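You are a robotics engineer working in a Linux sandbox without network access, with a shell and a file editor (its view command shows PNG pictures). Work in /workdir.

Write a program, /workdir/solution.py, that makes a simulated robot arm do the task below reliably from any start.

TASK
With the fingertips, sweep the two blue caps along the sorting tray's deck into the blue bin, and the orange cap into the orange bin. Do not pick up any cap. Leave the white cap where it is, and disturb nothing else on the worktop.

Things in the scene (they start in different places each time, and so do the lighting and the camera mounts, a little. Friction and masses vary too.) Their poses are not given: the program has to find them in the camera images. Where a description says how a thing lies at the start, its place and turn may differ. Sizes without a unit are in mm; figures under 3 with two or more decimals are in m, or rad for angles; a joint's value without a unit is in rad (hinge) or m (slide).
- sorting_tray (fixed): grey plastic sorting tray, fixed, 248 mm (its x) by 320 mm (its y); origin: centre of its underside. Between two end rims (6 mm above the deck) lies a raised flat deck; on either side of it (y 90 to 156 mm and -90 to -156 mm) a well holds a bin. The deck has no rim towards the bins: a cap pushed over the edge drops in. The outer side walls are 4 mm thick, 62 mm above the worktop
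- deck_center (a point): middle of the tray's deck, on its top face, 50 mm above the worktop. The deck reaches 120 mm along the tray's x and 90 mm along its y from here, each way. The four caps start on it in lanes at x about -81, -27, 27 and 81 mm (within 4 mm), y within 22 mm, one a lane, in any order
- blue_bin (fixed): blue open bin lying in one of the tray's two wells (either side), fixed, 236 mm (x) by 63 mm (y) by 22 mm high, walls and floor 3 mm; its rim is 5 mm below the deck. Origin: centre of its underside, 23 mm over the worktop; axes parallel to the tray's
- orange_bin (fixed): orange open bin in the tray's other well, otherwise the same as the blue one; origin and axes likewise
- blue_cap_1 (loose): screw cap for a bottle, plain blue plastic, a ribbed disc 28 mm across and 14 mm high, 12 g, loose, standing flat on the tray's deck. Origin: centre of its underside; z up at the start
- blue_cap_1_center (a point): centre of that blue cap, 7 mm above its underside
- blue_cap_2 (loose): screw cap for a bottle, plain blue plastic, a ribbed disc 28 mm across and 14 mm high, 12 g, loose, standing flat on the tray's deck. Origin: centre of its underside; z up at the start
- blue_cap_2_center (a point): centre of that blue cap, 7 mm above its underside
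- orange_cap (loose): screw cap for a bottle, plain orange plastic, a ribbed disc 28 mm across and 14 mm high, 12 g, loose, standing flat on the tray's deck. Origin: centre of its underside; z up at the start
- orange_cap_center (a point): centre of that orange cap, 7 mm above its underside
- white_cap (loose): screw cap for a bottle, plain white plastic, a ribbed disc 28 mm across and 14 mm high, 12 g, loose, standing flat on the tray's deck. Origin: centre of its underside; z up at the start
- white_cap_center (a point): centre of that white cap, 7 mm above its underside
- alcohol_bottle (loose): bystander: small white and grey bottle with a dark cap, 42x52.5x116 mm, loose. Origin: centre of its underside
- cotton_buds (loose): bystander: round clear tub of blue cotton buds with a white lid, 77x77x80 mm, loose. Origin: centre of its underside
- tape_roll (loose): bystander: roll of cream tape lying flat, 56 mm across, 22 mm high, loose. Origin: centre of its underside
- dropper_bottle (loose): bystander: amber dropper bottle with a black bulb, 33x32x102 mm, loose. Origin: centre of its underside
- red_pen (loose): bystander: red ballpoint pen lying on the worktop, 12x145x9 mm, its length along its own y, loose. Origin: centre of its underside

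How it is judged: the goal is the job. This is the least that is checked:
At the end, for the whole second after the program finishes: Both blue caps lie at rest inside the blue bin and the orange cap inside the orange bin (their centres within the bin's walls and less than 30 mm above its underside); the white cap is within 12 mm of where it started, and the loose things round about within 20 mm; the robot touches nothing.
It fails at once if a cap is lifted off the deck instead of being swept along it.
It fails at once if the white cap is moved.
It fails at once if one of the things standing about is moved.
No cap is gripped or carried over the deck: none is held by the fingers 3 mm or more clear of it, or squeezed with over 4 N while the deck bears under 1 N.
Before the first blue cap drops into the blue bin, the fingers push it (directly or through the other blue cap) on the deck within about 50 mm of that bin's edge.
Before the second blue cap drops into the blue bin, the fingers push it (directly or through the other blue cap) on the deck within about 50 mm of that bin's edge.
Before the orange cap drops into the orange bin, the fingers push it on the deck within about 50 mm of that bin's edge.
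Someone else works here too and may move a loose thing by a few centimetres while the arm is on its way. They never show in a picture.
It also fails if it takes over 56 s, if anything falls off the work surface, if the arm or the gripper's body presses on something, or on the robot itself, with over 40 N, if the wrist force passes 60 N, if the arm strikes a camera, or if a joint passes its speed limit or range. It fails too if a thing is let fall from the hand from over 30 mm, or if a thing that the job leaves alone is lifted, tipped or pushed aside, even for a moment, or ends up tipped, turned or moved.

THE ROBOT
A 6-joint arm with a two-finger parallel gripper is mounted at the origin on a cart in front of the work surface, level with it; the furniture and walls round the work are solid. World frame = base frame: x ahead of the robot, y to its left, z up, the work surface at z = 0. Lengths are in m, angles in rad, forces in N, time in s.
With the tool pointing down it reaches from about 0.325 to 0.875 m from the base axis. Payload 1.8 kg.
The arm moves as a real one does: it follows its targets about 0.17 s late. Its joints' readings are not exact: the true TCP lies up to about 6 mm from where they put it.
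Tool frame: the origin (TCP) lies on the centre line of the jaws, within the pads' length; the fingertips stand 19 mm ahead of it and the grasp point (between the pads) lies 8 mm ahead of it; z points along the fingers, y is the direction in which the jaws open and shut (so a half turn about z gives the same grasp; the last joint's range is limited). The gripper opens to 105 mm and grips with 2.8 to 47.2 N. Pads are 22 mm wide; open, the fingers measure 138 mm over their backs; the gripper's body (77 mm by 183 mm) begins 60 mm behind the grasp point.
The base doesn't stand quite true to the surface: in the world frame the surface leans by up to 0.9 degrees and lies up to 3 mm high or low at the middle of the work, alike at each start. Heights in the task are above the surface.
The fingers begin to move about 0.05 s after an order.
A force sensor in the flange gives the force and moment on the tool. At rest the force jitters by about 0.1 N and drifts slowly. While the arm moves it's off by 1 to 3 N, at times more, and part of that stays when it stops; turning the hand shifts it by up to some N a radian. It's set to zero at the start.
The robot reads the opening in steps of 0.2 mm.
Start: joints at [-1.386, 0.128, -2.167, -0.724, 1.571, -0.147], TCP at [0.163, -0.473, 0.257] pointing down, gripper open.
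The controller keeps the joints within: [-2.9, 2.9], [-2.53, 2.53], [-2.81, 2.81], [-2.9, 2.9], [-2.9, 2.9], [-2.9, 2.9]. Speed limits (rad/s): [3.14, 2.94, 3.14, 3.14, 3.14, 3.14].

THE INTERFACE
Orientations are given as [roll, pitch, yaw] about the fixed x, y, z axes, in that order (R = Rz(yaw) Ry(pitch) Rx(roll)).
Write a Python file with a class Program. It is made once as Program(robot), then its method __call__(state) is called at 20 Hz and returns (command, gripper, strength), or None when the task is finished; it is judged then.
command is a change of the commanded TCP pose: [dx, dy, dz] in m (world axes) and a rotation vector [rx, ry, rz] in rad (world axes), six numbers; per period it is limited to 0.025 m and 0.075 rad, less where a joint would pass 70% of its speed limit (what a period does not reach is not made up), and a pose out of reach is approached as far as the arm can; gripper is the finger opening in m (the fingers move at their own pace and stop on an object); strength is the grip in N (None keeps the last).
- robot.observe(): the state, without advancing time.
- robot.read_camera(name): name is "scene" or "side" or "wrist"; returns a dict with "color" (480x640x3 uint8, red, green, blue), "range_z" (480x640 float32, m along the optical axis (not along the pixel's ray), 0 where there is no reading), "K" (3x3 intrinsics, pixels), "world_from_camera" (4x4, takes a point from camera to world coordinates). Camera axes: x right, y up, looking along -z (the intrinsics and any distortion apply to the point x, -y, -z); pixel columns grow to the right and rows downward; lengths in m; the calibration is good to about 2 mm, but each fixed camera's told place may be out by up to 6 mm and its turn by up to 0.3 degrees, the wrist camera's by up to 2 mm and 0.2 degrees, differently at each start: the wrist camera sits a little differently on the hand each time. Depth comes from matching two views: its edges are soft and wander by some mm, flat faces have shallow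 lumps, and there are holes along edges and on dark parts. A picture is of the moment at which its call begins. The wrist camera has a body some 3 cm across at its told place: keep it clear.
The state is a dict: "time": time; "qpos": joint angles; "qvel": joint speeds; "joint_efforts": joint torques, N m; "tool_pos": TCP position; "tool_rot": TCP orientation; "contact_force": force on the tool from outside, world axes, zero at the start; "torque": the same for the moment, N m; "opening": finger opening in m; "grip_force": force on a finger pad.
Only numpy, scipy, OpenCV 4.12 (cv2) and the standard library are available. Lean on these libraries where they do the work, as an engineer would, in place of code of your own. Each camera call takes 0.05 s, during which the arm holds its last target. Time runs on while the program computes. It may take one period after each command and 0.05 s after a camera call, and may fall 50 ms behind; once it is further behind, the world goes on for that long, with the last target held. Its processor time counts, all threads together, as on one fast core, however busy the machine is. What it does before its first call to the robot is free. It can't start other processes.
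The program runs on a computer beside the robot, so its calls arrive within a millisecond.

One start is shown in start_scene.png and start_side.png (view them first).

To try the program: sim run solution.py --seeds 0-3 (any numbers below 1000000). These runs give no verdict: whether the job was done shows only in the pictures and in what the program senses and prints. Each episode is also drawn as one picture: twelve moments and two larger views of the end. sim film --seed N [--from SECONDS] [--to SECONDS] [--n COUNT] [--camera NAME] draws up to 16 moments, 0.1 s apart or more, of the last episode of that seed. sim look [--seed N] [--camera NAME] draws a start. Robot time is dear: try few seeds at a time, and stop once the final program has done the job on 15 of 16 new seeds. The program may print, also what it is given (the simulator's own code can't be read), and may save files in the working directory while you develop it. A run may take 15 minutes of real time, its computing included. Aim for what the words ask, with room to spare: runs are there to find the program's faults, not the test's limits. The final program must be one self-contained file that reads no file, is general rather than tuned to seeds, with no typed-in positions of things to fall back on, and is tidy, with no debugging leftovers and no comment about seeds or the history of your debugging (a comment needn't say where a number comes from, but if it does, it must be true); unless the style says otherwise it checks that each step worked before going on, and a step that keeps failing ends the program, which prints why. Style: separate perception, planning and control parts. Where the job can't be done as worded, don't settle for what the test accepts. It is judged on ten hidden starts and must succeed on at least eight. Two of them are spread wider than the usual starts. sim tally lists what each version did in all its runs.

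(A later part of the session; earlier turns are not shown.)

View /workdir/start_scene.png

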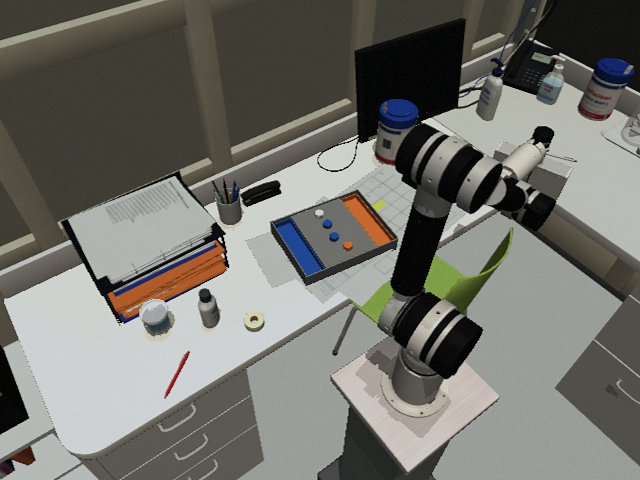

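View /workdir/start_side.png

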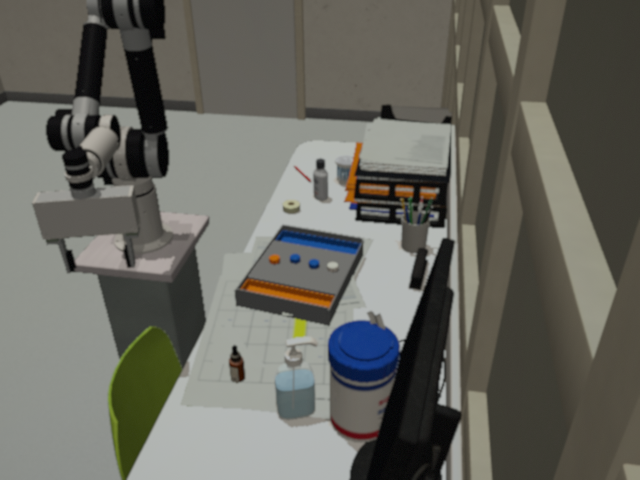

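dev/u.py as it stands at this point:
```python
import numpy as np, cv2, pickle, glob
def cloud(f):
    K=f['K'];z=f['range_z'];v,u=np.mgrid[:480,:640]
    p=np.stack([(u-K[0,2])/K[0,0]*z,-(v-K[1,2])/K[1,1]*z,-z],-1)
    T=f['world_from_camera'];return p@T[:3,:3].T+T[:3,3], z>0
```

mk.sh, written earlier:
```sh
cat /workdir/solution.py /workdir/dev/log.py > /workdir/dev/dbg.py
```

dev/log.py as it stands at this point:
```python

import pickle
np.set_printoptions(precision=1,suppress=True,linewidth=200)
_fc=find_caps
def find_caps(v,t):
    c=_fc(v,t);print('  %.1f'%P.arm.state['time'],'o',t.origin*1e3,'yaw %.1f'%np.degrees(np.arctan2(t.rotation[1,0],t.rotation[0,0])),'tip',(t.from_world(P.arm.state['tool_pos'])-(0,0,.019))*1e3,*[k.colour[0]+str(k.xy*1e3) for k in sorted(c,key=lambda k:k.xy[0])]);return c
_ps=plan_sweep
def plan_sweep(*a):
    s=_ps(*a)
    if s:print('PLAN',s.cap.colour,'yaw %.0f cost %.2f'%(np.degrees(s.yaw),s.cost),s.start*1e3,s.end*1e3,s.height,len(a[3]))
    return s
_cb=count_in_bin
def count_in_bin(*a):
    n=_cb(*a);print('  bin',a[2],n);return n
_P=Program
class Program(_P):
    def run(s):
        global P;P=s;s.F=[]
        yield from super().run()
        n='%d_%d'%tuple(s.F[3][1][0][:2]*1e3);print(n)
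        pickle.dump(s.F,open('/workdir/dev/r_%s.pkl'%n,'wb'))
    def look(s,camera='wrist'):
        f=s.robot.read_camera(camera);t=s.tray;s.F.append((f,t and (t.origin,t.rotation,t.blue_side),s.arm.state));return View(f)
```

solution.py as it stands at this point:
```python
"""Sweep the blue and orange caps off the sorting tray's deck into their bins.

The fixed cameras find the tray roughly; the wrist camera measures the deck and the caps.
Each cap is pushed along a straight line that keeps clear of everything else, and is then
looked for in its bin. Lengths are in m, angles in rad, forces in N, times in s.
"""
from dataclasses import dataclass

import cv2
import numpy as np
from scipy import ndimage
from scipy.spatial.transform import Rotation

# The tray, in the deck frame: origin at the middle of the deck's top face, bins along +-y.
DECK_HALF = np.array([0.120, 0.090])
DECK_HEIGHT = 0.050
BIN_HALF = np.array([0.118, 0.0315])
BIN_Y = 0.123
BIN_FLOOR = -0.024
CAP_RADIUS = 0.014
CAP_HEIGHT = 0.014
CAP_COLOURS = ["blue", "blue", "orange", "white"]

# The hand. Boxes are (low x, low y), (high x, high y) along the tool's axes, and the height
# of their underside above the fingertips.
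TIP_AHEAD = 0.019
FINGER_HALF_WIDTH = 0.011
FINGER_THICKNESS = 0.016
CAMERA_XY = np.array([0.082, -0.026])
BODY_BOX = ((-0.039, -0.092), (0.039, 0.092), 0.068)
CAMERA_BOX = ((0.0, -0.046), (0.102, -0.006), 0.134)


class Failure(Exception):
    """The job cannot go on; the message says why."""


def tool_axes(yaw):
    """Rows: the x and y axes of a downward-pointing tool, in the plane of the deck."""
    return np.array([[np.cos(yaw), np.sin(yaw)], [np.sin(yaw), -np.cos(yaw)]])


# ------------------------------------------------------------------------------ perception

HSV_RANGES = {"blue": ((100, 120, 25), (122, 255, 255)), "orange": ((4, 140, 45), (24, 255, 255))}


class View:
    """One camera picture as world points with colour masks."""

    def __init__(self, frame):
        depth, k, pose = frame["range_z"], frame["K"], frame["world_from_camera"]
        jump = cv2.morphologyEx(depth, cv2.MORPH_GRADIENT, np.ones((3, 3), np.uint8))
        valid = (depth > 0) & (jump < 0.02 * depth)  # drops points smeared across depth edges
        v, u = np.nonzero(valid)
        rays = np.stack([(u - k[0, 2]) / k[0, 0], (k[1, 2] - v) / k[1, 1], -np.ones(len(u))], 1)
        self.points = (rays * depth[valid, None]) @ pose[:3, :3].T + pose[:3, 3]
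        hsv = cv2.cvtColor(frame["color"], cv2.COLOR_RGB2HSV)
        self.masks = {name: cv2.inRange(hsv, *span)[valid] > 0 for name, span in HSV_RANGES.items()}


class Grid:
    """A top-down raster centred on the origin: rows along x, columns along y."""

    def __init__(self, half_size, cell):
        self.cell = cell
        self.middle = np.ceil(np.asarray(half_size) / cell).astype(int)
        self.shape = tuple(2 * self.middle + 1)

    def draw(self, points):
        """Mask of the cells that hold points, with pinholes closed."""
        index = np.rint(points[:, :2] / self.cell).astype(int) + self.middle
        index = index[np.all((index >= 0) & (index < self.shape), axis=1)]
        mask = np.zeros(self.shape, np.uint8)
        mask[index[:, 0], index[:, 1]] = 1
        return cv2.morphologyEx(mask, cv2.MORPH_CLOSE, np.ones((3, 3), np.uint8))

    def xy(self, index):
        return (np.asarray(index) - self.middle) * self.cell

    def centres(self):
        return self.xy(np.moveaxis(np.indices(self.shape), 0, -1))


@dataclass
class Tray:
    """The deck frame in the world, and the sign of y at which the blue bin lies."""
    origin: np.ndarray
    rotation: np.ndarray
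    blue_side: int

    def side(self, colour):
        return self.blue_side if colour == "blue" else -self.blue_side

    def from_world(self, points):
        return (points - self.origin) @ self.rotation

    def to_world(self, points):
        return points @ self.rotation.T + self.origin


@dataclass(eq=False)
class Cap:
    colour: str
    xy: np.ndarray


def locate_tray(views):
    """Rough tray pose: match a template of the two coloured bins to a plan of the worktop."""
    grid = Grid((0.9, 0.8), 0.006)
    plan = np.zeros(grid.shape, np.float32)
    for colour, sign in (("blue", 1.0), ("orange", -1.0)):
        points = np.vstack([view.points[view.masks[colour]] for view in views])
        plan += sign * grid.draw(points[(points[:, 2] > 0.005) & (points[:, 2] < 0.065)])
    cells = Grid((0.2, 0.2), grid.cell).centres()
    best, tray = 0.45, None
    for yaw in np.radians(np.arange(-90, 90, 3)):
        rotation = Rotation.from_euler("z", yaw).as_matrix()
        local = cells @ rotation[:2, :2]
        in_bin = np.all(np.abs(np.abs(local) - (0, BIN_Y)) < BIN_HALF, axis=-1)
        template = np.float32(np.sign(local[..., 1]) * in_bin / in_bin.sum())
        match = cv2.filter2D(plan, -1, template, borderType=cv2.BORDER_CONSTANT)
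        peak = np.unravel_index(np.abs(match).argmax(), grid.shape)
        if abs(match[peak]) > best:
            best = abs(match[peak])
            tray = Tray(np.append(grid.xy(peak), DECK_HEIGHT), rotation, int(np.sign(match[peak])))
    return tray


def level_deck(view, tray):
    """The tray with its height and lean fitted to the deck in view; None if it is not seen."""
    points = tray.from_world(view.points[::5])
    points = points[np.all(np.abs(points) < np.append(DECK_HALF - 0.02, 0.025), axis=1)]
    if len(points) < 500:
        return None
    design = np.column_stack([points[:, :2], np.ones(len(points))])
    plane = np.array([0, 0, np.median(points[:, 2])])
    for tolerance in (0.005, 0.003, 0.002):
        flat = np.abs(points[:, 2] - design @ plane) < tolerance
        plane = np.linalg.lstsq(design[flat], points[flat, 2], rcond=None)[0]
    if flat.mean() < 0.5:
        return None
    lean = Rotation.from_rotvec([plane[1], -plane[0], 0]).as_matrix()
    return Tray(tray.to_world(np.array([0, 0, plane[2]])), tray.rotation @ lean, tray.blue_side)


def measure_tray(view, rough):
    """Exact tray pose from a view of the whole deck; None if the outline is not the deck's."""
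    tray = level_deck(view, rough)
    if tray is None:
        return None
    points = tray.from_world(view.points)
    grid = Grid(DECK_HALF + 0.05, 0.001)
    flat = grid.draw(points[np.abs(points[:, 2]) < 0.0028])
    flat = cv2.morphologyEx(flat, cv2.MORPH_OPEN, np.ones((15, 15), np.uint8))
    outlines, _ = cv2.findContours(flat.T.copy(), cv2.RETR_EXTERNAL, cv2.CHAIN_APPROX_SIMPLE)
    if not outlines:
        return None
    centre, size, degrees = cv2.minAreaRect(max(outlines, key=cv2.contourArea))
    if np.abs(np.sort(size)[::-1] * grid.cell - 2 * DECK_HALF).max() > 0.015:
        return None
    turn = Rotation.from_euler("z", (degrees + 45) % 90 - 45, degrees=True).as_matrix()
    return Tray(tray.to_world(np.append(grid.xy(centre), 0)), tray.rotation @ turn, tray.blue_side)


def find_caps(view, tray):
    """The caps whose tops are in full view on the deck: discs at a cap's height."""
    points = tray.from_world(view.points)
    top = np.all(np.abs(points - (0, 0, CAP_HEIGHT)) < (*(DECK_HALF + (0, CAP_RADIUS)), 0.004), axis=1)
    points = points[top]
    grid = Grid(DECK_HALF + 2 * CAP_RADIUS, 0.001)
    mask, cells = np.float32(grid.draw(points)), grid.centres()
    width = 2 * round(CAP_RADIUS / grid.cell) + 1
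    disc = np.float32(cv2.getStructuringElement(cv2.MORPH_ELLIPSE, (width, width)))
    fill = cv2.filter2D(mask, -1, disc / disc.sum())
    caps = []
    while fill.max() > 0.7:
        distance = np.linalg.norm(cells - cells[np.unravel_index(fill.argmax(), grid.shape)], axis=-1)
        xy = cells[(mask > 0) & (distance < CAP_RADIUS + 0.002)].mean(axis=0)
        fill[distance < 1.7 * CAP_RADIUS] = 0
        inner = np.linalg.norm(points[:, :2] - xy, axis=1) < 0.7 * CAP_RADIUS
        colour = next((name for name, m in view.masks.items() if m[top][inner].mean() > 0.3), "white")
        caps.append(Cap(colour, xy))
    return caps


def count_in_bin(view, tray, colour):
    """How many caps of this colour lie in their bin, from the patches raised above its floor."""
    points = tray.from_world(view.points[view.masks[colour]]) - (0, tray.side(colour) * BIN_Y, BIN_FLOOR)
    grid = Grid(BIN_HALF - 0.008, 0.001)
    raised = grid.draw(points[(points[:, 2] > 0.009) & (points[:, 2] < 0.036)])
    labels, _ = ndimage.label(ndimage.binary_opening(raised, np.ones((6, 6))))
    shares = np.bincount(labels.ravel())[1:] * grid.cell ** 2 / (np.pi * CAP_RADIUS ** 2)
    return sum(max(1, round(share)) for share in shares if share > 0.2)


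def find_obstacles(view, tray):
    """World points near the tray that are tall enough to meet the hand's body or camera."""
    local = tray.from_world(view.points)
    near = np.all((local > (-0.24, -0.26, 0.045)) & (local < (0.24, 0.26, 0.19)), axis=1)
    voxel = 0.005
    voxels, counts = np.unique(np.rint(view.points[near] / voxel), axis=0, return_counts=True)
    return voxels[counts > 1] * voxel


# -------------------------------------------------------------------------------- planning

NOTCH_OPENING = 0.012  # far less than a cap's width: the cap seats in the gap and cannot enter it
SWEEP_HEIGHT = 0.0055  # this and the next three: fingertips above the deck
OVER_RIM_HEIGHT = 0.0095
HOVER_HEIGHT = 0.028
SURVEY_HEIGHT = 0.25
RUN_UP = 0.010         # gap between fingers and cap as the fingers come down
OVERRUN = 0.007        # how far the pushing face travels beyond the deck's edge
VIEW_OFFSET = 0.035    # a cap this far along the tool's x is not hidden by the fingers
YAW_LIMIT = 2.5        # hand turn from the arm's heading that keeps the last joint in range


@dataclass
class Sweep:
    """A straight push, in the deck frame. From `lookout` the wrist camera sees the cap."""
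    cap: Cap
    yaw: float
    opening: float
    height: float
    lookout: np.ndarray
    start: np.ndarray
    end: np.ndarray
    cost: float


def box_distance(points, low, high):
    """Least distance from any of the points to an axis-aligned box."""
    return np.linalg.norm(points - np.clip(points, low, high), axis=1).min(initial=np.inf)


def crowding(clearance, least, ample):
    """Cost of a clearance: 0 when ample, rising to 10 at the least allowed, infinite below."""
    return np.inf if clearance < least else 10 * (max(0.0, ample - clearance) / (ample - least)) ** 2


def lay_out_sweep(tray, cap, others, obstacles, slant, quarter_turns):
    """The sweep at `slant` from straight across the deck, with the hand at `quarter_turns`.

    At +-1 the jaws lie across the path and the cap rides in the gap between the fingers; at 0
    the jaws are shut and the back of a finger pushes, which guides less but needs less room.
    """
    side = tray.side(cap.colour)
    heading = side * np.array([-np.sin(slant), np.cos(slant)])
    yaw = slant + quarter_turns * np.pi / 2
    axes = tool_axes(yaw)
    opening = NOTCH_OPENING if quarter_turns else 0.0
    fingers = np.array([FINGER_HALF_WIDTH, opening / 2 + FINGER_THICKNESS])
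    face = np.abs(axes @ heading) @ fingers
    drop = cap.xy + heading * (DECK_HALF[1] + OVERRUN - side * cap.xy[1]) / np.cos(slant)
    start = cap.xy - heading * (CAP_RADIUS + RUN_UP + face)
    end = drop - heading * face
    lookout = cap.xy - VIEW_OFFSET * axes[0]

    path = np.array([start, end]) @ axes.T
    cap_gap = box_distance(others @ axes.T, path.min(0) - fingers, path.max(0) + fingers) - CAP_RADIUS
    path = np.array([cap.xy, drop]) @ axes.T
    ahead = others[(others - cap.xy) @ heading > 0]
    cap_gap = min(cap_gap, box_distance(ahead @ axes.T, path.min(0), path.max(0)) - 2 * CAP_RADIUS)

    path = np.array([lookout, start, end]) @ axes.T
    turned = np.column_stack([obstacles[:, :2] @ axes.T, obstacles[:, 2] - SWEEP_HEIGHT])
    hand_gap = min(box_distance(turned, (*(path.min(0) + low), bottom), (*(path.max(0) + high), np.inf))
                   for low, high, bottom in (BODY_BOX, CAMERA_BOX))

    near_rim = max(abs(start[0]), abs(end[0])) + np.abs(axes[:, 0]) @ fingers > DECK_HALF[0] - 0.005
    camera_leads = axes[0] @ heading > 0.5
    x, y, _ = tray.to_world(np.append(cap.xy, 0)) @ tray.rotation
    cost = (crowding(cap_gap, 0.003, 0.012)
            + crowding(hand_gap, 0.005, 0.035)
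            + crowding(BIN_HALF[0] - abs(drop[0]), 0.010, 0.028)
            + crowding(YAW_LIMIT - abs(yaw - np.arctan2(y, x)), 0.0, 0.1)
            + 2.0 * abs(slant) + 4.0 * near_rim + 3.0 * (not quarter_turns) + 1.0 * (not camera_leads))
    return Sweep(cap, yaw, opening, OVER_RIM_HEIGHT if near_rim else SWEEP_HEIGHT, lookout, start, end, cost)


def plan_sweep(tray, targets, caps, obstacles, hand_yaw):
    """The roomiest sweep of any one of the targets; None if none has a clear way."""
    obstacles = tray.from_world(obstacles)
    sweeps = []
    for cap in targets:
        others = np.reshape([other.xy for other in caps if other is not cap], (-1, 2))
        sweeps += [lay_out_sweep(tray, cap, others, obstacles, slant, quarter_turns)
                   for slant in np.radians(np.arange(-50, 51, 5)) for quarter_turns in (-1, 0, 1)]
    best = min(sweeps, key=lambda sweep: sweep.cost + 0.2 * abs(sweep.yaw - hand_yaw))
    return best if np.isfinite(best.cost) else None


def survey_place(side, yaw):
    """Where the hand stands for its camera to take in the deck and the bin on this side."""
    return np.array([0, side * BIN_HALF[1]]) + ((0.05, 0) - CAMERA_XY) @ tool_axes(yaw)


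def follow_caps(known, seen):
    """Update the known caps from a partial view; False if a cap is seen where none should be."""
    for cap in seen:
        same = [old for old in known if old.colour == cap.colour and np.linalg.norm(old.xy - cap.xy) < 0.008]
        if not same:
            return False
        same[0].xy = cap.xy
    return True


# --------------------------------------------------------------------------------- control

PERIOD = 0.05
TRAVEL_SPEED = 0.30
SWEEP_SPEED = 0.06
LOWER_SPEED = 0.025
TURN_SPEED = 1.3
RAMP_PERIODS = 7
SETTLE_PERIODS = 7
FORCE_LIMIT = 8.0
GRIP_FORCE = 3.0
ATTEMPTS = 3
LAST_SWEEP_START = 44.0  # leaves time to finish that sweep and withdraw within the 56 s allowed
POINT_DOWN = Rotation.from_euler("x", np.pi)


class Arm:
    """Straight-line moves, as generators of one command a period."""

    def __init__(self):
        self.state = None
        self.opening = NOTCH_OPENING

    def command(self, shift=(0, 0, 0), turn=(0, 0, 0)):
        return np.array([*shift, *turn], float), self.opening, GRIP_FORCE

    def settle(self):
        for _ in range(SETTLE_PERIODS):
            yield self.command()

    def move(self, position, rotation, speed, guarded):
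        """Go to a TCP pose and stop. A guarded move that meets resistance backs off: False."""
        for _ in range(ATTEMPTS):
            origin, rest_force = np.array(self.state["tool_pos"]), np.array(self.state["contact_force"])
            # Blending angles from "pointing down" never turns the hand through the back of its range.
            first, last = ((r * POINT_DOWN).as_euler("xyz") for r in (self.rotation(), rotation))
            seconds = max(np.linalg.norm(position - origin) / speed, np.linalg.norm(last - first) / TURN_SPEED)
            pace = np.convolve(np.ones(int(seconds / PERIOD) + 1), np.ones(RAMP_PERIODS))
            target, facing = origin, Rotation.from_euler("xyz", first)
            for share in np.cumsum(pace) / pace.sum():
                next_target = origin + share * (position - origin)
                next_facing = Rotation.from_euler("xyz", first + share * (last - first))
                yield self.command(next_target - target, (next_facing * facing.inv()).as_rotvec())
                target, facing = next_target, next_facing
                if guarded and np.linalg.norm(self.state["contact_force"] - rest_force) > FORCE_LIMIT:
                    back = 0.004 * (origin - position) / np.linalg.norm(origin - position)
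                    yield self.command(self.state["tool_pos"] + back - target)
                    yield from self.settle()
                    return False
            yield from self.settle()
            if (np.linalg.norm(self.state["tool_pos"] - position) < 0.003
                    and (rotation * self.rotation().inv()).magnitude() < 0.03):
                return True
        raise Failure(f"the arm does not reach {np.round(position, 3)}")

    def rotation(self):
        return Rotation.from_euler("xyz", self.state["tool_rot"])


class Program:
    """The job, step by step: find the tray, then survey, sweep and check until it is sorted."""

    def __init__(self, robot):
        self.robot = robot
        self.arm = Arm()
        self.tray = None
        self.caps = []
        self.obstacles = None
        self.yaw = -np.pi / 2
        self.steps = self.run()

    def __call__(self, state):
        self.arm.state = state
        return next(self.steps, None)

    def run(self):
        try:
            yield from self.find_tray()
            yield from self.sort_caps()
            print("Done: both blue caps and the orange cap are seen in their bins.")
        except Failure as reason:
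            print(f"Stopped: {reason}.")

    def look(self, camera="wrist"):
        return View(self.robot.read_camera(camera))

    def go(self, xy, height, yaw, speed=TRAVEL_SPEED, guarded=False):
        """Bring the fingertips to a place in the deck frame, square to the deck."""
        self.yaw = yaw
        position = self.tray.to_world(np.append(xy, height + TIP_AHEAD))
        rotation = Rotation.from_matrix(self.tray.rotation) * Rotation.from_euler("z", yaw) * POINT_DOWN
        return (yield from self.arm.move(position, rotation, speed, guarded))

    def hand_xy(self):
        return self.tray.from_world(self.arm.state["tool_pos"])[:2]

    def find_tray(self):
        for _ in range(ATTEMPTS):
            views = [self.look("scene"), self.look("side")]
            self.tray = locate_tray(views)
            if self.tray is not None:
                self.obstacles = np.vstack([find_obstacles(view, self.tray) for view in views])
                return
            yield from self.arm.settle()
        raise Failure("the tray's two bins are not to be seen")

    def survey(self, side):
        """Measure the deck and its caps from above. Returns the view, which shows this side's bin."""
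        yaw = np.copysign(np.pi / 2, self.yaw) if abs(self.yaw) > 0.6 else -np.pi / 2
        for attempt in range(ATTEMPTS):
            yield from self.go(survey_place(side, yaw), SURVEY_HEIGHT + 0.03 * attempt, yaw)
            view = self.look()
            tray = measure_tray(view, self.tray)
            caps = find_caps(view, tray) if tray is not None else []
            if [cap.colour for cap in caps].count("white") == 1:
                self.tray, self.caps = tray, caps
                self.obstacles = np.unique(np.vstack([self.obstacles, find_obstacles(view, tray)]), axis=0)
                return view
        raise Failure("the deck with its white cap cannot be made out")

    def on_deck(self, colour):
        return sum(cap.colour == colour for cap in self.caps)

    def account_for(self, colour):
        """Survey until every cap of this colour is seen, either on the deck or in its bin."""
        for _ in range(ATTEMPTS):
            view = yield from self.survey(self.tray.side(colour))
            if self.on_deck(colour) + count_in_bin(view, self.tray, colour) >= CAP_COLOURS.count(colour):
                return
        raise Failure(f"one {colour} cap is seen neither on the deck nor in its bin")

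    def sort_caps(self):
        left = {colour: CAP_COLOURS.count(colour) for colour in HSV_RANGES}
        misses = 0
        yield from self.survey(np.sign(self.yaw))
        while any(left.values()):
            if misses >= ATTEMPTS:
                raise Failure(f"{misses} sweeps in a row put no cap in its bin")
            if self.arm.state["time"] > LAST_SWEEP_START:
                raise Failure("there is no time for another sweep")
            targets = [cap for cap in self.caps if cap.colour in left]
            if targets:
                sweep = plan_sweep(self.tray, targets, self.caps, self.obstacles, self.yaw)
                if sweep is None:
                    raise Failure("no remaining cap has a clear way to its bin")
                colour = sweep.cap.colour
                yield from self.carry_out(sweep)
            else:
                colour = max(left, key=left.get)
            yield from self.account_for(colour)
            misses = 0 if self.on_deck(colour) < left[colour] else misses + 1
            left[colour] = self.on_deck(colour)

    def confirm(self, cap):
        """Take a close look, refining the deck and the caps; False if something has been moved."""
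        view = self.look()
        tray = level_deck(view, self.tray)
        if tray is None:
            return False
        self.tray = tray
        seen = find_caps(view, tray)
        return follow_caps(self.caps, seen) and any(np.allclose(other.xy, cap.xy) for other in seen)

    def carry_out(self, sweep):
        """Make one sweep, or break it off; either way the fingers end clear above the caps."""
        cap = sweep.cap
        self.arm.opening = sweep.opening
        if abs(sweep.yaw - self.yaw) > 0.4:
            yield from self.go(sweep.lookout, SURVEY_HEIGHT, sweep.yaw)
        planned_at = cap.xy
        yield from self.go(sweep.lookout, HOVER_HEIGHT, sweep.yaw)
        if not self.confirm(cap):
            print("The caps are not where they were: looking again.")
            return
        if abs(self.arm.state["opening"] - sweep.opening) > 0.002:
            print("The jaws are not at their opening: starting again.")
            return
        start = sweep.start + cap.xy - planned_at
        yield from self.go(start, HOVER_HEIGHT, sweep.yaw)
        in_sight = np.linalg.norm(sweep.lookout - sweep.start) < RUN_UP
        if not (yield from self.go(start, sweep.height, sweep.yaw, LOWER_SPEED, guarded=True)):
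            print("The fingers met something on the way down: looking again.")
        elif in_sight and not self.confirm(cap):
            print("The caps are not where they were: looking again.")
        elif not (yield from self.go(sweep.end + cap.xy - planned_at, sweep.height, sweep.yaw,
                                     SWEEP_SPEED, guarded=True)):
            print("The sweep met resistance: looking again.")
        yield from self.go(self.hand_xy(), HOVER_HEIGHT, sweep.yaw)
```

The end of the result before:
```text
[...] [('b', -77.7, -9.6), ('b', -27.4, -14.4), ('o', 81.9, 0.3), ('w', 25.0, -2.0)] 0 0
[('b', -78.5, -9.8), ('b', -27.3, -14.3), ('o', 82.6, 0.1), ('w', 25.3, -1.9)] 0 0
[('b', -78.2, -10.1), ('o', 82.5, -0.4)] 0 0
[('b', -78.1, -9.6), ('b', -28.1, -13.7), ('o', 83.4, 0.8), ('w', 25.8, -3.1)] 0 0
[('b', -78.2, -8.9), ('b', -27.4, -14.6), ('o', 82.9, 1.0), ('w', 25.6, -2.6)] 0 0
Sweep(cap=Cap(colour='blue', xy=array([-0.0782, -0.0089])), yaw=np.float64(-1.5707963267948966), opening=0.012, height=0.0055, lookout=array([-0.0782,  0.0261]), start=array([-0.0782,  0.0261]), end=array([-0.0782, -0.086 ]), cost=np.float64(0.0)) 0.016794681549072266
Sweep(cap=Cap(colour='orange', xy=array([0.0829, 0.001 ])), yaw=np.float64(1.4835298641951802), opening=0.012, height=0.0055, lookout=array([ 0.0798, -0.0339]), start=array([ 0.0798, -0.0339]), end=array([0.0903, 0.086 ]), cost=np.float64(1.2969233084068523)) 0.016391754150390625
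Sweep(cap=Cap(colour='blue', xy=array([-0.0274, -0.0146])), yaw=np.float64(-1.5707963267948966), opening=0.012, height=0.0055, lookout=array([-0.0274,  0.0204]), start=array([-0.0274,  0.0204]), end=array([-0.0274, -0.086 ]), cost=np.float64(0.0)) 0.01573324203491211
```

```bash
cd /workdir; sim run dev/dbg.py --seeds 0-3
```

```text
seed 0: ran (16.06 s, 0.21 s of it while the program computed)
  peaks (forces smoothed over 0.04 s; joint_speed as a share of its limit): {'wrist_N': 1.4, 'joint_speed': 0.36}
  printed:
      3.1 o [ 528.6 -246.9   39.9] yaw -16.8 tip [-36.1  10.9 258.1] b[-84.8   8. ] b[-26.4  -9.6] o[23.2  7. ] w[80.5 21.3]
    PLAN blue yaw -90 cost 0.00 [-84.8  43. ] [-84.8 -86. ] 0.0055 35
      4.6 o [ 528.6 -246.9   41.1] yaw -16.8 tip [-84.   42.9  26.8] b[-85.9   7.7] b[-28.7 -10.4] o[21.7  6.1]
      6.8 o [ 528.6 -247.    41.2] yaw -16.8 tip [-86.5  42.2   6. ] b[-86.3   7.8] b[-28.9 -10.6] o[21.4  6. ]
      11.9 o [ 528.5 -246.8   39.9] yaw -16.2 tip [-26.9  -1.7 250.1] b[-25.9  -9.7] o[24.   5.8] w[79.6 20.3]
      bin blue 1
    PLAN blue yaw -90 cost 0.00 [-25.9  25.3] [-25.9 -86. ] 0.0055 35
    Stopped: the arm does not reach [ 0.5 -0.2  0.1].
    528_-246
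seed 1: ran (16.46 s, 0.26 s of it while the program computed)
  peaks (forces smoothed over 0.04 s; joint_speed as a share of its limit): {'wrist_N': 1.17, 'joint_speed': 0.38}
  printed:
      3.0 o [552.4  11.7  43.3] yaw 15.6 tip [-22.4   4.4 258.5] b[-77.9  -9.3] b[-28.6 -14.1] w[24.8 -1.3] o[82.2  1.6]
    PLAN blue yaw -90 cost 0.00 [-28.6  20.9] [-28.6 -86. ] 0.0055 1418
      4.6 o [552.4  11.7  44.3] yaw 15.6 tip [-26.7  20.5  26.9] b[-78.9 -10.2] b[-28.3 -14.7] w[24.2 -2. ] o[81.4  0.6]
      7.6 o [552.4  11.7  44.5] yaw 15.6 tip [-27.7  18.4   5.8] b[-79.2 -10. ] b[-28.2 -14.5] w[24.1 -2.2] o[81.3  0.4]
      12.3 o [552.5  11.2  43.4] yaw 15.6 tip [-27.3  -0.4 250.1] b[-78.4  -9.5] w[25.5 -0.9] o[83.7  2.1]
      bin blue 1
    PLAN blue yaw -90 cost 0.00 [-78.4  25.5] [-78.4 -86. ] 0.0055 1596
    Stopped: the arm does not reach [0.5 0.  0.1].
    552_11
seed 2: ran (28.13 s, 0.23 s of it while the program computed)
  peaks (forces smoothed over 0.04 s; joint_speed as a share of its limit): {'wrist_N': 1.49, 'joint_speed': 0.41}
  printed:
      3.1 o [ 515.  -218.8   43.5] yaw -13.5 tip [-30.   15.3 254.4] b[-78.7  -3. ] w[-26.7  -5.7] b[27.3 16.1] o[83.5 -2.6]
    PLAN blue yaw -90 cost 0.00 [-78.7  32. ] [-78.7 -86. ] 0.0055 3
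      4.6 o [ 515.  -218.8   42.4] yaw -13.5 tip [-77.8  31.8  29.3] b[-80.1  -4. ] w[-26.7  -5.8] b[25.2 16.1]
      6.9 o [ 515.  -218.8   42.3] yaw -13.5 tip [-80.8  29.7   5.5] b[-79.9  -3.9] w[-26.8  -5.7] b[25.1 15.8]
      12.5 o [ 514.5 -218.1   43.5] yaw -14.2 tip [-24.4   2.5 249.3] w[-25.4  -5.9] b[28.2 16.2] o[84.7 -3.3]
      bin blue 1
    PLAN blue yaw -90 cost 0.00 [28.2 51.2] [ 28.2 -86. ] 0.0055 3
      14.7 o [ 514.5 -218.1   42.2] yaw -14.2 tip [27.8 51.1 26.8] w[-24.4  -6.2] b[27.2 15.6] o[83.7 -2.1]
      17.0 o [ 514.5 -218.1   42.1] yaw -14.2 tip [25.8 50.7  6.1] w[-24.4  -6.2] b[27.5 15.4] o[83.4 -2.3]
      22.3 o [ 515.  -219.2   43.5] yaw -13.8 tip [-28.1  -0.6 247.4] w[-25.4  -5. ] o[83.8 -2.6]
      bin blue 2
    PLAN orange yaw 90 cost 0.00 [ 83.8 -37.6] [83.8 86. ] 0.0055 3
    Stopped: the arm does not reach [ 0.6 -0.3  0.3].
    514_-218
seed 3: ran (27.5 s, 0.1 s of it while the program computed)
  peaks (forces smoothed over 0.04 s; joint_speed as a share of its limit): {'wrist_N': 1.25, 'joint_speed': 0.42}
  printed:
      2.6 o [ 588.  -145.    42.6] yaw 2.6 tip [-22.3   5.4 259.6] w[-80.7   9.4] o[-25.8   7.3] b[ 29.8 -10.2] b[80.6 -0.6]
    PLAN blue yaw -90 cost 0.00 [29.8 24.8] [ 29.8 -86. ] 0.0055 77
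      4.1 o [ 588.  -145.    42.4] yaw 2.6 tip [30.1 25.2 27.1] o[-26.6   6.4] b[ 29.3 -10.3] b[79.7 -2.3]
      6.5 o [ 588.  -145.    42.4] yaw 2.6 tip [27.5 24.5  4.6] o[-27.1   6.8] b[ 29.2 -10.4] b[79.7 -2.3]
      11.2 o [ 587.5 -145.6   42.6] yaw 2.9 tip [-26.6   0.6 248.7] w[-79.5  10.3] o[-25.3   8. ] b[81.5 -1. ]
      bin blue 1
    PLAN blue yaw -90 cost 0.00 [81.5 34. ] [ 81.5 -86. ] 0.0055 106
      12.8 o [ 587.5 -145.6   42.1] yaw 2.9 tip [82.5 35.5 30.8] b[80.8 -2. ]
      16.6 o [ 587.5 -145.6   42.1] yaw 2.9 tip [82.  35.4  6.1] b[80.7 -2.1]
      21.6 o [ 587.7 -145.2   42.6] yaw 3.1 tip [-26.5  -1.  249.5] w[-79.7   9.8] o[-25.   8.]
      bin blue 2
    PLAN orange yaw 90 cost 0.00 [-25. -27.] [-25.  86.] 0.0055 122
    Stopped: the arm does not reach [ 0.6 -0.2  0.3].
    587_-144
seed 0 drawn, picture: /workdir/pics/film_13_0.png
seed 1 drawn, picture: /workdir/pics/film_13_1.png
seed 2 drawn, picture: /workdir/pics/film_13_2.png
seed 3 drawn, picture: /workdir/pics/film_13_3.png
4 run
```

```bash
cd /workdir; python3 - <<'E'
s=open('solution.py').read()
a=s.index('class Arm:');b=s.index('class Program:')
s=s[:a]+'''class Arm:
    """Straight-line moves, as generators of one command a period."""

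    def __init__(self, state):
        self.state = state
        self.opening = NOTCH_OPENING
        self.target, self.facing = self.pose()

    def pose(self):
        return np.array(self.state["tool_pos"]), Rotation.from_euler("xyz", self.state["tool_rot"])

    def command(self, target, facing):
        change = np.append(target - self.target, (facing * self.facing.inv()).as_rotvec())
        self.target, self.facing = target, facing
        return change, self.opening, GRIP_FORCE

    def settle(self):
        """Hold the target until the lagging arm has come to rest."""
        still = 0
        for _ in range(SETTLE_PERIODS):
            position, rotation = self.pose()
            yield self.command(self.target, self.facing)
            still = still + 1 if self.is_at(position, rotation, 0.0003, 0.002) else 0
            if still == 3:
                return

    def is_at(self, position, rotation, distance, angle):
        here, facing = self.pose()
        return np.linalg.norm(here - position) < distance and (rotation * facing.inv()).magnitude() < angle

    def move(self, position, rotation, speed, guarded):
        """Go to a TCP pose and stop. A guarded move that meets resistance backs off: False."""
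        for _ in range(ATTEMPTS):
            origin, rest_force = self.target, np.array(self.state["contact_force"])
            way = position - origin
            # Blending angles from "pointing down" never turns the hand through the back of its range.
            first, last = ((r * POINT_DOWN).as_euler("xyz") for r in (self.facing, rotation))
            seconds = max(np.linalg.norm(way) / speed, np.linalg.norm(last - first) / TURN_SPEED)
            pace = np.convolve(np.ones(int(seconds / PERIOD) + 1), np.ones(RAMP_PERIODS))
            for share in np.cumsum(pace) / pace.sum():
                yield self.command(origin + share * way, Rotation.from_euler("xyz", first + share * (last - first))
                                   * POINT_DOWN)
                if guarded and np.linalg.norm(self.state["contact_force"] - rest_force) > FORCE_LIMIT:
                    yield self.command(self.state["tool_pos"] - BACK_OFF * way / np.linalg.norm(way), self.facing)
                    yield from self.settle()
                    return False
            yield from self.settle()
            if self.is_at(position, rotation, 0.003, 0.03):
                return True
            self.target, self.facing = self.pose()  # the controller dropped part of the move
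        raise Failure(f"the arm does not reach {np.round(position, 3).tolist()}")


'''+s[b:]
s=s.replace("SETTLE_PERIODS = 7","SETTLE_PERIODS = 30\nBACK_OFF = 0.004").replace("Arm()","Arm(robot.observe())")
s=s.replace('''                yield self.command(origin + share * way, Rotation.from_euler("xyz", first + share * (last - first))
                                   * POINT_DOWN)
''','''                facing = Rotation.from_euler("xyz", first + share * (last - first)) * POINT_DOWN
                yield self.command(origin + share * way, facing)
''')
open('solution.py','w').write(s)
s=open('dev/log.py').read()
s=s.replace("s.F=[]\n        yield from super().run()","s.F=[];tr=[]\n        for c in super().run():\n            tr.append((s.arm.state,s.arm.target));yield c").replace("pickle.dump(s.F,","pickle.dump((s.F,tr),")
open('dev/log.py','w').write(s)
E
rm dev/r_*; sh dev/mk.sh; sim run dev/dbg.py --seeds 1-2; cd dev; python3 -c "
from u import *
np.set_printoptions(precision=1,suppress=True)
F,tr=pickle.load(open(glob.glob('r_55*')[0],'rb'))
for s,t in tr[40:260:2]:print('%.2f'%s['time'],t*1e3,(s['tool_pos']-t)*1e3,s['contact_force'],s['opening'],s['grip_force'])
"
```

```text
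seed 1: ran (34.73 s, 0.23 s of it while the program computed)
  peaks (forces smoothed over 0.04 s; joint_speed as a share of its limit): {'wrist_N': 1.21, 'joint_speed': 0.42}
  printed:
      3.1 o [552.6  12.2  43.3] yaw 15.7 tip [-22.1   3.7 258.4] b[-78.6 -10.3] b[-28.8 -14. ] w[24.8 -1.7] o[81.9  1. ]
    PLAN blue yaw -90 cost 0.00 [-28.8  21. ] [-28.8 -86. ] 0.0055 1410
      4.7 o [552.6  12.2  44.4] yaw 15.7 tip [-28.   19.9  28.8] b[-79.1 -10.5] b[-28.6 -14.9] w[23.9 -2.5] o[80.9  0.1]
      6.7 o [552.6  12.2  44.5] yaw 15.7 tip [-28.4  19.9   6.5] b[-79.4 -10.6] b[-28.6 -14.9] w[23.7 -2.8] o[81.3  0.1]
      11.8 o [552.3  11.6  43.3] yaw 15.7 tip [-25.5   0.3 252. ] b[-78.6  -9.9] w[24.4 -1.4] o[83.6  0.6]
      bin blue 1
    PLAN blue yaw -90 cost 0.00 [-78.6  25.1] [-78.6 -86. ] 0.0055 1569
      13.7 o [552.3  11.6  44.6] yaw 15.7 tip [-78.5  24.5  27.8] b[-79.2  -9.9] w[24.3 -1.8]
      15.7 o [552.3  11.6  44.7] yaw 15.7 tip [-79.3  24.5   6.4] b[-79. -10.] w[24.1 -1.9]
      20.9 o [552.5  12.7  43.3] yaw 15.7 tip [-26.8  -1.3 252. ] w[24.7 -3.1] o[82.8  0.3]
      bin blue 2
    PLAN orange yaw 85 cost 3.35 [ 79.7 -34.6] [90.3 86. ] 0.0055 1649
      25.7 o [552.5  12.7  44.3] yaw 15.7 tip [ 80.2 -35.4  29.4] w[19.  -3.5] o[76.2 -0.6]
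      28.1 o [552.5  12.7  44.4] yaw 15.7 tip [ 72.8 -36.1   6.2] w[19.2 -3. ] o[76.  -0.5]
      33.4 o [548.7   2.3  43.1] yaw 15.7 tip [ 32.2   8.3 251.8] w[25.3  6. ]
      bin orange 1
    Done: both blue caps and the orange cap are seen in their bins.
    552_12
seed 2: ran (37.29 s, 0.14 s of it while the program computed)
  peaks (forces smoothed over 0.04 s; joint_speed as a share of its limit): {'wrist_N': 1.24, 'joint_speed': 0.41}
  printed:
      2.6 o [ 515.  -218.5   43.5] yaw -14.0 tip [-30.5  13.2 257.2] b[-79.4  -4.3] w[-25.7  -6.4] b[26.8 15.8] o[83.4 -3. ]
    PLAN blue yaw -90 cost 0.00 [26.8 50.8] [ 26.8 -86. ] 0.0055 3
      4.3 o [ 515.  -218.4   42.2] yaw -14.0 tip [26.9 50.1 30.7] w[-25.1  -6. ] b[26.8 15.8] o[83.1 -2.2]
      6.4 o [ 515.  -218.4   42.1] yaw -14.0 tip [28.  50.5  7.2] w[-24.9  -6. ] b[26.7 15.6] o[83.  -2.4]
      12.0 o [ 514.9 -219.2   43.4] yaw -14.4 tip [-25.9   0.6 249.4] b[-78.5  -4.7] w[-25.2  -5.4] o[84.5 -1.6]
      bin blue 0
      12.6 o [ 514.6 -219.2   43.4] yaw -14.0 tip [-25.3   1.4 250. ] b[-78.6  -4.5] w[-24.8  -4.5] o[83.6 -2.1]
      bin blue 1
    PLAN blue yaw -90 cost 0.00 [-78.6  30.5] [-78.6 -86. ] 0.0055 3
      14.5 o [ 514.6 -219.2   42.4] yaw -14.0 tip [-78.2  29.9  30.2] b[-79.7  -4. ] w[-26.4  -5.6]
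      16.6 o [ 514.6 -219.2   42.3] yaw -14.0 tip [-79.5  30.4   6.6] b[-79.8  -4.3] w[-26.4  -5.2]
      21.8 o [ 514.7 -218.7   43.5] yaw -14.0 tip [-25.7  -0.8 249.4] w[-25.3  -5.1] o[84.1 -2.7]
      bin blue 2
    PLAN orange yaw 90 cost 0.00 [ 84.1 -37.7] [84.1 86. ] 0.0055 3
      27.5 o [ 514.7 -218.7   42.2] yaw -14.0 tip [ 83.8 -35.   28.1] w[-26.4  -6.6] o[81.9 -2.8]
      30.6 o [ 514.7 -218.7   42.1] yaw -14.0 tip [ 81.5 -38.8   5.7] w[-26.5  -6.8] o[81.8 -2.7]
      35.9 o [ 512.9 -219.8   43.4] yaw -14.0 tip [ 27.    0.3 248.7] w[-25.8  -4.1]
      bin orange 1
    Done: both blue caps and the orange cap are seen in their bins.
    514_-218
seed 1 drawn, picture: /workdir/pics/film_15_1.png
seed 2 drawn, picture: /workdir/pics/film_15_2.png
2 run
2.33 [505.7 -29.2 314.4] [-39.6 -50.5  -1.5] [-0.  -0.2  0.4] 0.012060000000000001 0.0
2.42 [519.9 -10.9 316.8] [-35.8 -45.5  -0.7] [-0.3 -0.7 -0. ] 0.012060000000000001 0.0
2.52 [528.9   0.8 318.3] [-27.6 -34.9   0.6] [-0.3  0.9  0.9] 0.012060000000000001 0.0
2.62 [532.8   5.8 319. ] [-17.6 -21.4   1.7] [0.  0.8 0.7] 0.012060000000000001 0.0
2.73 [532.8   5.8 319. ] [-8.2 -8.8  2.7] [ 0.  -0.5  0.1] 0.012060000000000001 0.0
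2.83 [532.8   5.8 319. ] [-3.2 -2.9  2.6] [0.1 0.2 0.2] 0.012060000000000001 0.0
2.92 [532.8   5.8 319. ] [-1.4 -1.3  2.1] [-0.7 -0.1  0.2] 0.012060000000000001 0.0
3.02 [532.8   5.8 319. ] [-0.7 -1.1  2. ] [-0.3 -0.6  0.4] 0.012060000000000001 0.0
3.12 [532.6   5.9 317. ] [-0.2 -1.1  3.8] [-0.7 -0.2  0.3] 0.012060000000000001 0.0
3.27 [532.    6.7 306.8] [ 0.6 -1.7 13.4] [-0.2 -0.1  0. ] 0.012060000000000001 0.0
3.38 [531.    8.2 288.4] [ 2.5 -3.  30.3] [-0.6 -0.1  0.5] 0.012060000000000001 0.0
3.48 [529.5  10.3 261.9] [ 5.3 -4.6 49.2] [ 0.4 -0.   1. ] 0.012060000000000001 0.0
3.58 [527.8  12.5 233.4] [ 6.1 -5.7 60.1] [-0.3 -0.3  0.4] 0.012060000000000001 0.0
3.67 [526.1  14.8 204.9] [ 6.9 -6.5 64.2] [-0.7 -0.2 -0.2] 0.012060000000000001 0.0
3.77 [524.5  17.  176.4] [ 7.2 -6.6 64.6] [0.1 0.3 0.3] 0.012060000000000001 0.0
3.88 [522.8  19.3 147.8] [ 7.4 -6.6 64.3] [-0.6  0.5 -0.7] 0.012060000000000001 0.0
3.98 [521.3  21.4 121.4] [ 7.6 -6.5 62.1] [-1.2  0.3 -1.1] 0.012060000000000001 0.0
4.08 [520.3  22.9 103. ] [ 7.1 -5.7 51.7] [-0.3  0.4 -0.2] 0.012060000000000001 0.0
4.17 [519.7  23.7  92.8] [ 5.4 -4.5 35. ] [ 0.  -0.2 -0.2] 0.012060000000000001 0.0
4.28 [519.5  23.8  90.8] [ 3.4 -3.  16.6] [ 0.4  0.1 -0.8] 0.012060000000000001 0.0
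4.38 [519.5  23.8  90.8] [ 2.  -2.1  4.6] [ 0.3 -0.1 -0.2] 0.012060000000000001 0.0
4.47 [519.5  23.8  90.8] [ 1.4 -1.4  1.3] [-0.2 -0.4 -0.2] 0.012060000000000001 0.0
4.58 [519.5  23.8  90.8] [ 1.5 -1.1  1.8] [ 0.4 -0.2  0.2] 0.012060000000000001 0.0
4.67 [519.6  23.7  90.9] [ 1.  -0.7  1.7] [-0.3 -0.5 -0.2] 0.012060000000000001 0.0
4.83 [519.8  23.4  91.2] [ 0.4 -0.4  1.3] [ 0.   0.1 -0.1] 0.012060000000000001 0.0
4.92 [519.9  23.2  91.5] [ 0.2 -0.1  0.9] [-0.1 -0.1  0.1] 0.012060000000000001 0.0
5.03 [520.1  23.   91.8] [0.1 0.2 0.6] [-0.2 -0.2  0.1] 0.012060000000000001 0.0
5.12 [520.1  23.   91.8] [0.1 0.2 0.6] [-0.  -0.3  0.3] 0.012060000000000001 0.0
5.22 [520.1  23.   91.7] [0.1 0.2 0.8] [-0.2 -0.3  0.2] 0.012060000000000001 0.0
5.33 [520.1  23.   90.8] [0.1 0.2 1.6] [-0.2 -0.4  0.4] 0.012060000000000001 0.0
5.42 [520.1  23.   89.3] [0.1 0.2 3.2] [-0.  -0.2 -0. ] 0.012060000000000001 0.0
5.53 [520.   23.   87.1] [0.1 0.1 5.3] [ 0.1 -0.4  0.1] 0.012060000000000001 0.0
5.62 [520.   23.1  84.7] [-0.3  0.2  6.5] [-0.4  0.   0.5] 0.012060000000000001 0.0
5.72 [520.   23.1  82.4] [-0.4  0.1  6.3] [-0.3 -0.1  0.2] 0.012060000000000001 0.0
5.83 [520.   23.2  80. ] [-0.3  0.1  5.7] [-0.1 -0.5  0.2] 0.012060000000000001 0.0
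5.92 [520.   23.2  77.6] [-0.2  0.   5.5] [-0.6  0.2 -0.3] 0.012060000000000001 0.0
6.03 [520.   23.3  75.2] [ 0.  -0.   5.6] [-0.4 -0.2 -0.2] 0.012060000000000001 0.0
6.12 [519.9  23.3  72.9] [ 0.2 -0.1  5.8] [-0.   0.1 -0. ] 0.012060000000000001 0.0
6.22 [519.9  23.3  71. ] [ 0.3 -0.1  5.4] [-0.2  0.4  0.3] 0.012060000000000001 0.0
6.33 [519.9  23.4  69.8] [ 0.3 -0.2  4.2] [-0.3  0.  -0.2] 0.012060000000000001 0.0
6.42 [519.9  23.4  69.3] [ 0.2 -0.2  2.8] [0.2 0.3 0.3] 0.012060000000000001 0.0
6.53 [519.9  23.4  69.3] [ 0.1 -0.2  1.5] [ 0.2 -0.5 -0. ] 0.012060000000000001 0.0
6.62 [519.9  23.4  69.3] [ 0.2 -0.2  1. ] [0.2 0.4 0.2] 0.012060000000000001 0.0
6.72 [520.   23.   69.3] [0.1 0.2 1.1] [ 0.1 -0.3  0.6] 0.012060000000000001 0.0
6.88 [520.6  20.9  69.3] [-0.4  2.3  1.2] [-0.1  0.2  0.1] 0.012060000000000001 0.0
6.97 [521.6  17.2  69.2] [-1.4  5.9  1.2] [-0.3 -0.   0.2] 0.012060000000000001 0.0
7.08 [523.1  11.9  69.1] [-2.9  9.6  1.3] [-0.2  0.2  0.5] 0.012060000000000001 0.0
7.17 [524.7   6.2  69. ] [-4.6 11.4  0.8] [-0.5  0.5 -0.3] 0.012060000000000001 0.0
7.28 [526.3   0.5  68.9] [-5.3 11.8  0.6] [-0.2 -0.5 -0.6] 0.012060000000000001 0.0
7.38 [528.   -5.2  68.8] [-4.4 11.6  0.9] [-0.6  0.  -0. ] 0.012060000000000001 0.015765116550028324
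7.47 [529.6 -11.   68.7] [-3.8 11.4  1. ] [-0.2  0.2  0.6] 0.012060000000000001 0.016468392277602106
7.58 [531.2 -16.7  68.5] [-3.5 11.3  1.1] [-0.3 -0.  -0. ] 0.012060000000000001 0.016338156710844487
7.67 [532.8 -22.4  68.4] [-3.4 11.3  1.1] [-0.  -0.4 -0.1] 0.012060000000000001 0.016317922272719443
7.78 [534.4 -28.1  68.3] [-3.3 11.4  1.1] [-0.1 -0.   0.4] 0.012060000000000001 0.017693907720968127
7.88 [536.  -33.8  68.2] [-3.2 11.4  1.1] [-0.   0.3 -0.3] 0.012060000000000001 0.01929559512063861
7.97 [537.6 -39.6  68.1] [-3.2 11.5  1.1] [0.2 0.2 0.2] 0.012060000000000001 0.02076015982311219
8.07 [539.2 -45.3  68. ] [-3.2 11.5  1.1] [-0.7  0.6  0.3] 0.012060000000000001 0.022457842715084553
8.18 [540.8 -51.   67.9] [-3.2 11.5  1.1] [-0.2  0.3  0.3] 0.012060000000000001 0.024257174518425018
8.28 [542.4 -56.7  67.8] [-3.2 11.5  1.1] [-0.9  0.1 -0. ] 0.012060000000000001 0.025824473414104432
8.38 [544.1 -62.5  67.7] [-3.1 11.5  1.1] [-0.5  0.1  0.7] 0.012060000000000001 0.02616882644360885
8.47 [545.7 -68.2  67.5] [-3.2 11.6  1.1] [ 0.   0.3 -0.4] 0.012060000000000001 0.02825689996825531
8.57 [547.2 -73.5  67.4] [-3.1 11.   1.1] [-0.1  0.  -0.3] 0.012060000000000001 0.026121936680283397
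8.68 [548.2 -77.2  67.4] [-2.5  9.   1.1] [-0.4 -0.1 -0.4] 0.012060000000000001 0.0
8.78 [548.8 -79.2  67.3] [-1.7  5.8  1. ] [-0.1  0.  -0.4] 0.012060000000000001 0.0
8.88 [548.9 -79.6  67.3] [-0.8  2.5  0.9] [-0.3 -0.2  0.2] 0.012060000000000001 0.0
8.97 [548.9 -79.6  67.3] [-0.2  0.4  0.9] [-0.6  0.  -0.4] 0.012060000000000001 0.0
9.07 [548.9 -79.6  67.3] [-0.  -0.3  0.9] [-0.4 -0.1 -0.2] 0.012060000000000001 0.0
9.18 [548.9 -79.7  68.9] [ 0.  -0.3 -0.7] [ 0.  -0.1 -0.1] 0.012060000000000001 0.0
9.28 [549.  -79.9  75.3] [-0.1 -0.1 -7.2] [-0.2  0.2 -0.1] 0.012060000000000001 0.0
9.38 [549.  -80.1  81.8] [ -1.6   0.6 -15. ] [-0.6 -0.9 -0.6] 0.012060000000000001 0.0
9.47 [549.1 -80.3  88.2] [ -2.3   1.  -18. ] [-0.2 -0.2 -0.7] 0.012060000000000001 0.0
9.57 [549.1 -80.4  89.8] [ -1.3   0.7 -10.8] [0.  0.6 0.5] 0.012060000000000001 0.0
9.68 [549.1 -80.4  89.8] [ 0.2 -0.4 -2.2] [ 0.4  0.  -0.1] 0.012060000000000001 0.0
9.78 [549.1 -80.4  89.8] [ 0.9 -1.   1.7] [-0.6 -0.   0.5] 0.012060000000000001 0.0
9.88 [549.1 -80.4  89.8] [ 0.5 -0.9  1.5] [-0.4  0.1 -0. ] 0.012060000000000001 0.0
9.97 [549.1 -80.4  89.8] [ 0.4 -0.9  1.4] [-0.4  0.1 -0.4] 0.012060000000000001 0.0
10.07 [548.6 -78.2  95.8] [ 0.9 -3.1 -4.6] [-0.3 -0.4 -0.1] 0.012060000000000001 0.0
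10.18 [547.4 -73.2 109.8] [  1.4  -8.  -18.9] [-0.  -0.  -0.3] 0.012060000000000001 0.0
10.28 [545.5 -65.2 131.7] [  2.4 -15.8 -36.2] [ 0.1 -0.8 -1.1] 0.012060000000000001 0.0
10.38 [543.1 -55.  159.7] [  4.5 -23.7 -50.1] [ 0.3 -0.7 -0.8] 0.012060000000000001 0.0
10.47 [540.6 -44.9 187.7] [  5.2 -26.8 -57. ] [ 0.7 -0.8 -0.9] 0.012060000000000001 0.0
10.57 [538.2 -34.8 215.6] [  3.9 -27.1 -59.6] [-0.4 -0.2 -1.3] 0.012060000000000001 0.0
10.68 [535.8 -24.6 243.6] [  4.4 -27.4 -59.1] [-0.8 -0.8 -0.2] 0.012060000000000001 0.0
10.78 [533.3 -14.5 271.5] [  4.8 -27.5 -58.7] [-0.9  0.7 -0.2] 0.012060000000000001 0.0
10.88 [531.4  -6.5 293.5] [  4.3 -25.3 -52.7] [-0.7 -0.1 -0.1] 0.012060000000000001 0.0
10.97 [530.2  -1.4 307.5] [  3.5 -20.7 -39.3] [ 0.4 -0.3  1.2] 0.012060000000000001 0.0
11.07 [529.7   0.7 313.5] [  2.2 -14.9 -22.4] [-1.1  0.   1.5] 0.012060000000000001 0.0
11.18 [529.7   0.7 313.5] [ 0.7 -9.5 -7.3] [-0.5 -0.1  0.8] 0.012060000000000001 0.0
11.28 [529.7   0.7 313.5] [-0.1 -6.5 -0.5] [-0.4  0.2  0.3] 0.012060000000000001 0.0
11.38 [529.7   0.7 313.5] [-0.4 -4.4  0.1] [ 0.5 -0.   0. ] 0.012060000000000001 0.0
11.47 [529.7   0.7 313.5] [-0.5 -2.9  0.3] [-0.  -0.6 -0.3] 0.012060000000000001 0.0
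11.57 [529.7   0.7 313.5] [-0.2 -1.8  0.6] [ 0.1 -0.3 -0.2] 0.012060000000000001 0.0
11.68 [529.7   0.7 313.5] [-0.1 -1.2  0.7] [ 0.1 -0.7 -0.2] 0.012060000000000001 0.0
11.78 [529.2   0.9 311.5] [ 0.5 -0.9  2.8] [ 0.1 -0.2 -0.3] 0.012060000000000001 0.0
11.93 [526.5   1.4 301.6] [ 3.2 -1.3 12.8] [-0.1 -0.5 -0.2] 0.012060000000000001 0.0
12.03 [521.7   2.5 283.7] [ 8.3 -2.3 30.9] [ 0.5 -0.8  0.4] 0.012060000000000001 0.0
12.12 [514.8   4.  257.9] [13.9 -3.3 50.5] [ 0.7 -0.2  0.5] 0.012060000000000001 0.0
12.22 [507.4   5.6 230. ] [17.1 -4.  61.5] [-0.4  0.4  2.1] 0.012060000000000001 0.0
12.32 [500.    7.2 202.2] [18.8 -4.3 65.3] [ 0.8 -0.6  0.1] 0.012060000000000001 0.0
12.43 [492.5   8.8 174.4] [19.6 -4.4 65.7] [-0.3 -0.6  1.1] 0.012060000000000001 0.0
12.53 [485.1  10.4 146.6] [20.2 -4.5 65.6] [-0.5 -0.2  0.9] 0.012060000000000001 0.0
12.62 [478.2  11.9 120.8] [20.2 -4.5 63.4] [-0.1 -0.2  0.5] 0.012060000000000001 0.0
12.72 [473.4  12.9 102.9] [18.  -4.  53.3] [-0.7 -1.1  0.9] 0.012060000000000001 0.0
12.82 [470.8  13.5  93. ] [13.4 -3.1 36.9] [-0.3  0.   0.2] 0.012060000000000001 0.0
12.93 [470.2  13.6  91. ] [ 8.  -2.  18.8] [ 0.5 -0.1  0.4] 0.012060000000000001 0.0
13.03 [470.2  13.6  91. ] [ 4.3 -1.3  7. ] [-0.9  0.2 -0.2] 0.012060000000000001 0.0
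13.12 [470.2  13.6  91. ] [ 2.9 -1.   3.3] [0.1 0.3 0.1] 0.012060000000000001 0.0
13.22 [470.2  13.6  91. ] [ 2.5 -0.9  3.5] [-0.1 -0.2  0.1] 0.012060000000000001 0.0
13.32 [470.2  13.6  91. ] [ 2.  -0.8  3.6] [0.2 0.1 0.1] 0.012060000000000001 0.0
13.43 [470.2  13.6  91. ] [ 1.4 -0.7  2.8] [ 0.2 -0.2 -0.1] 0.012060000000000001 0.0
```

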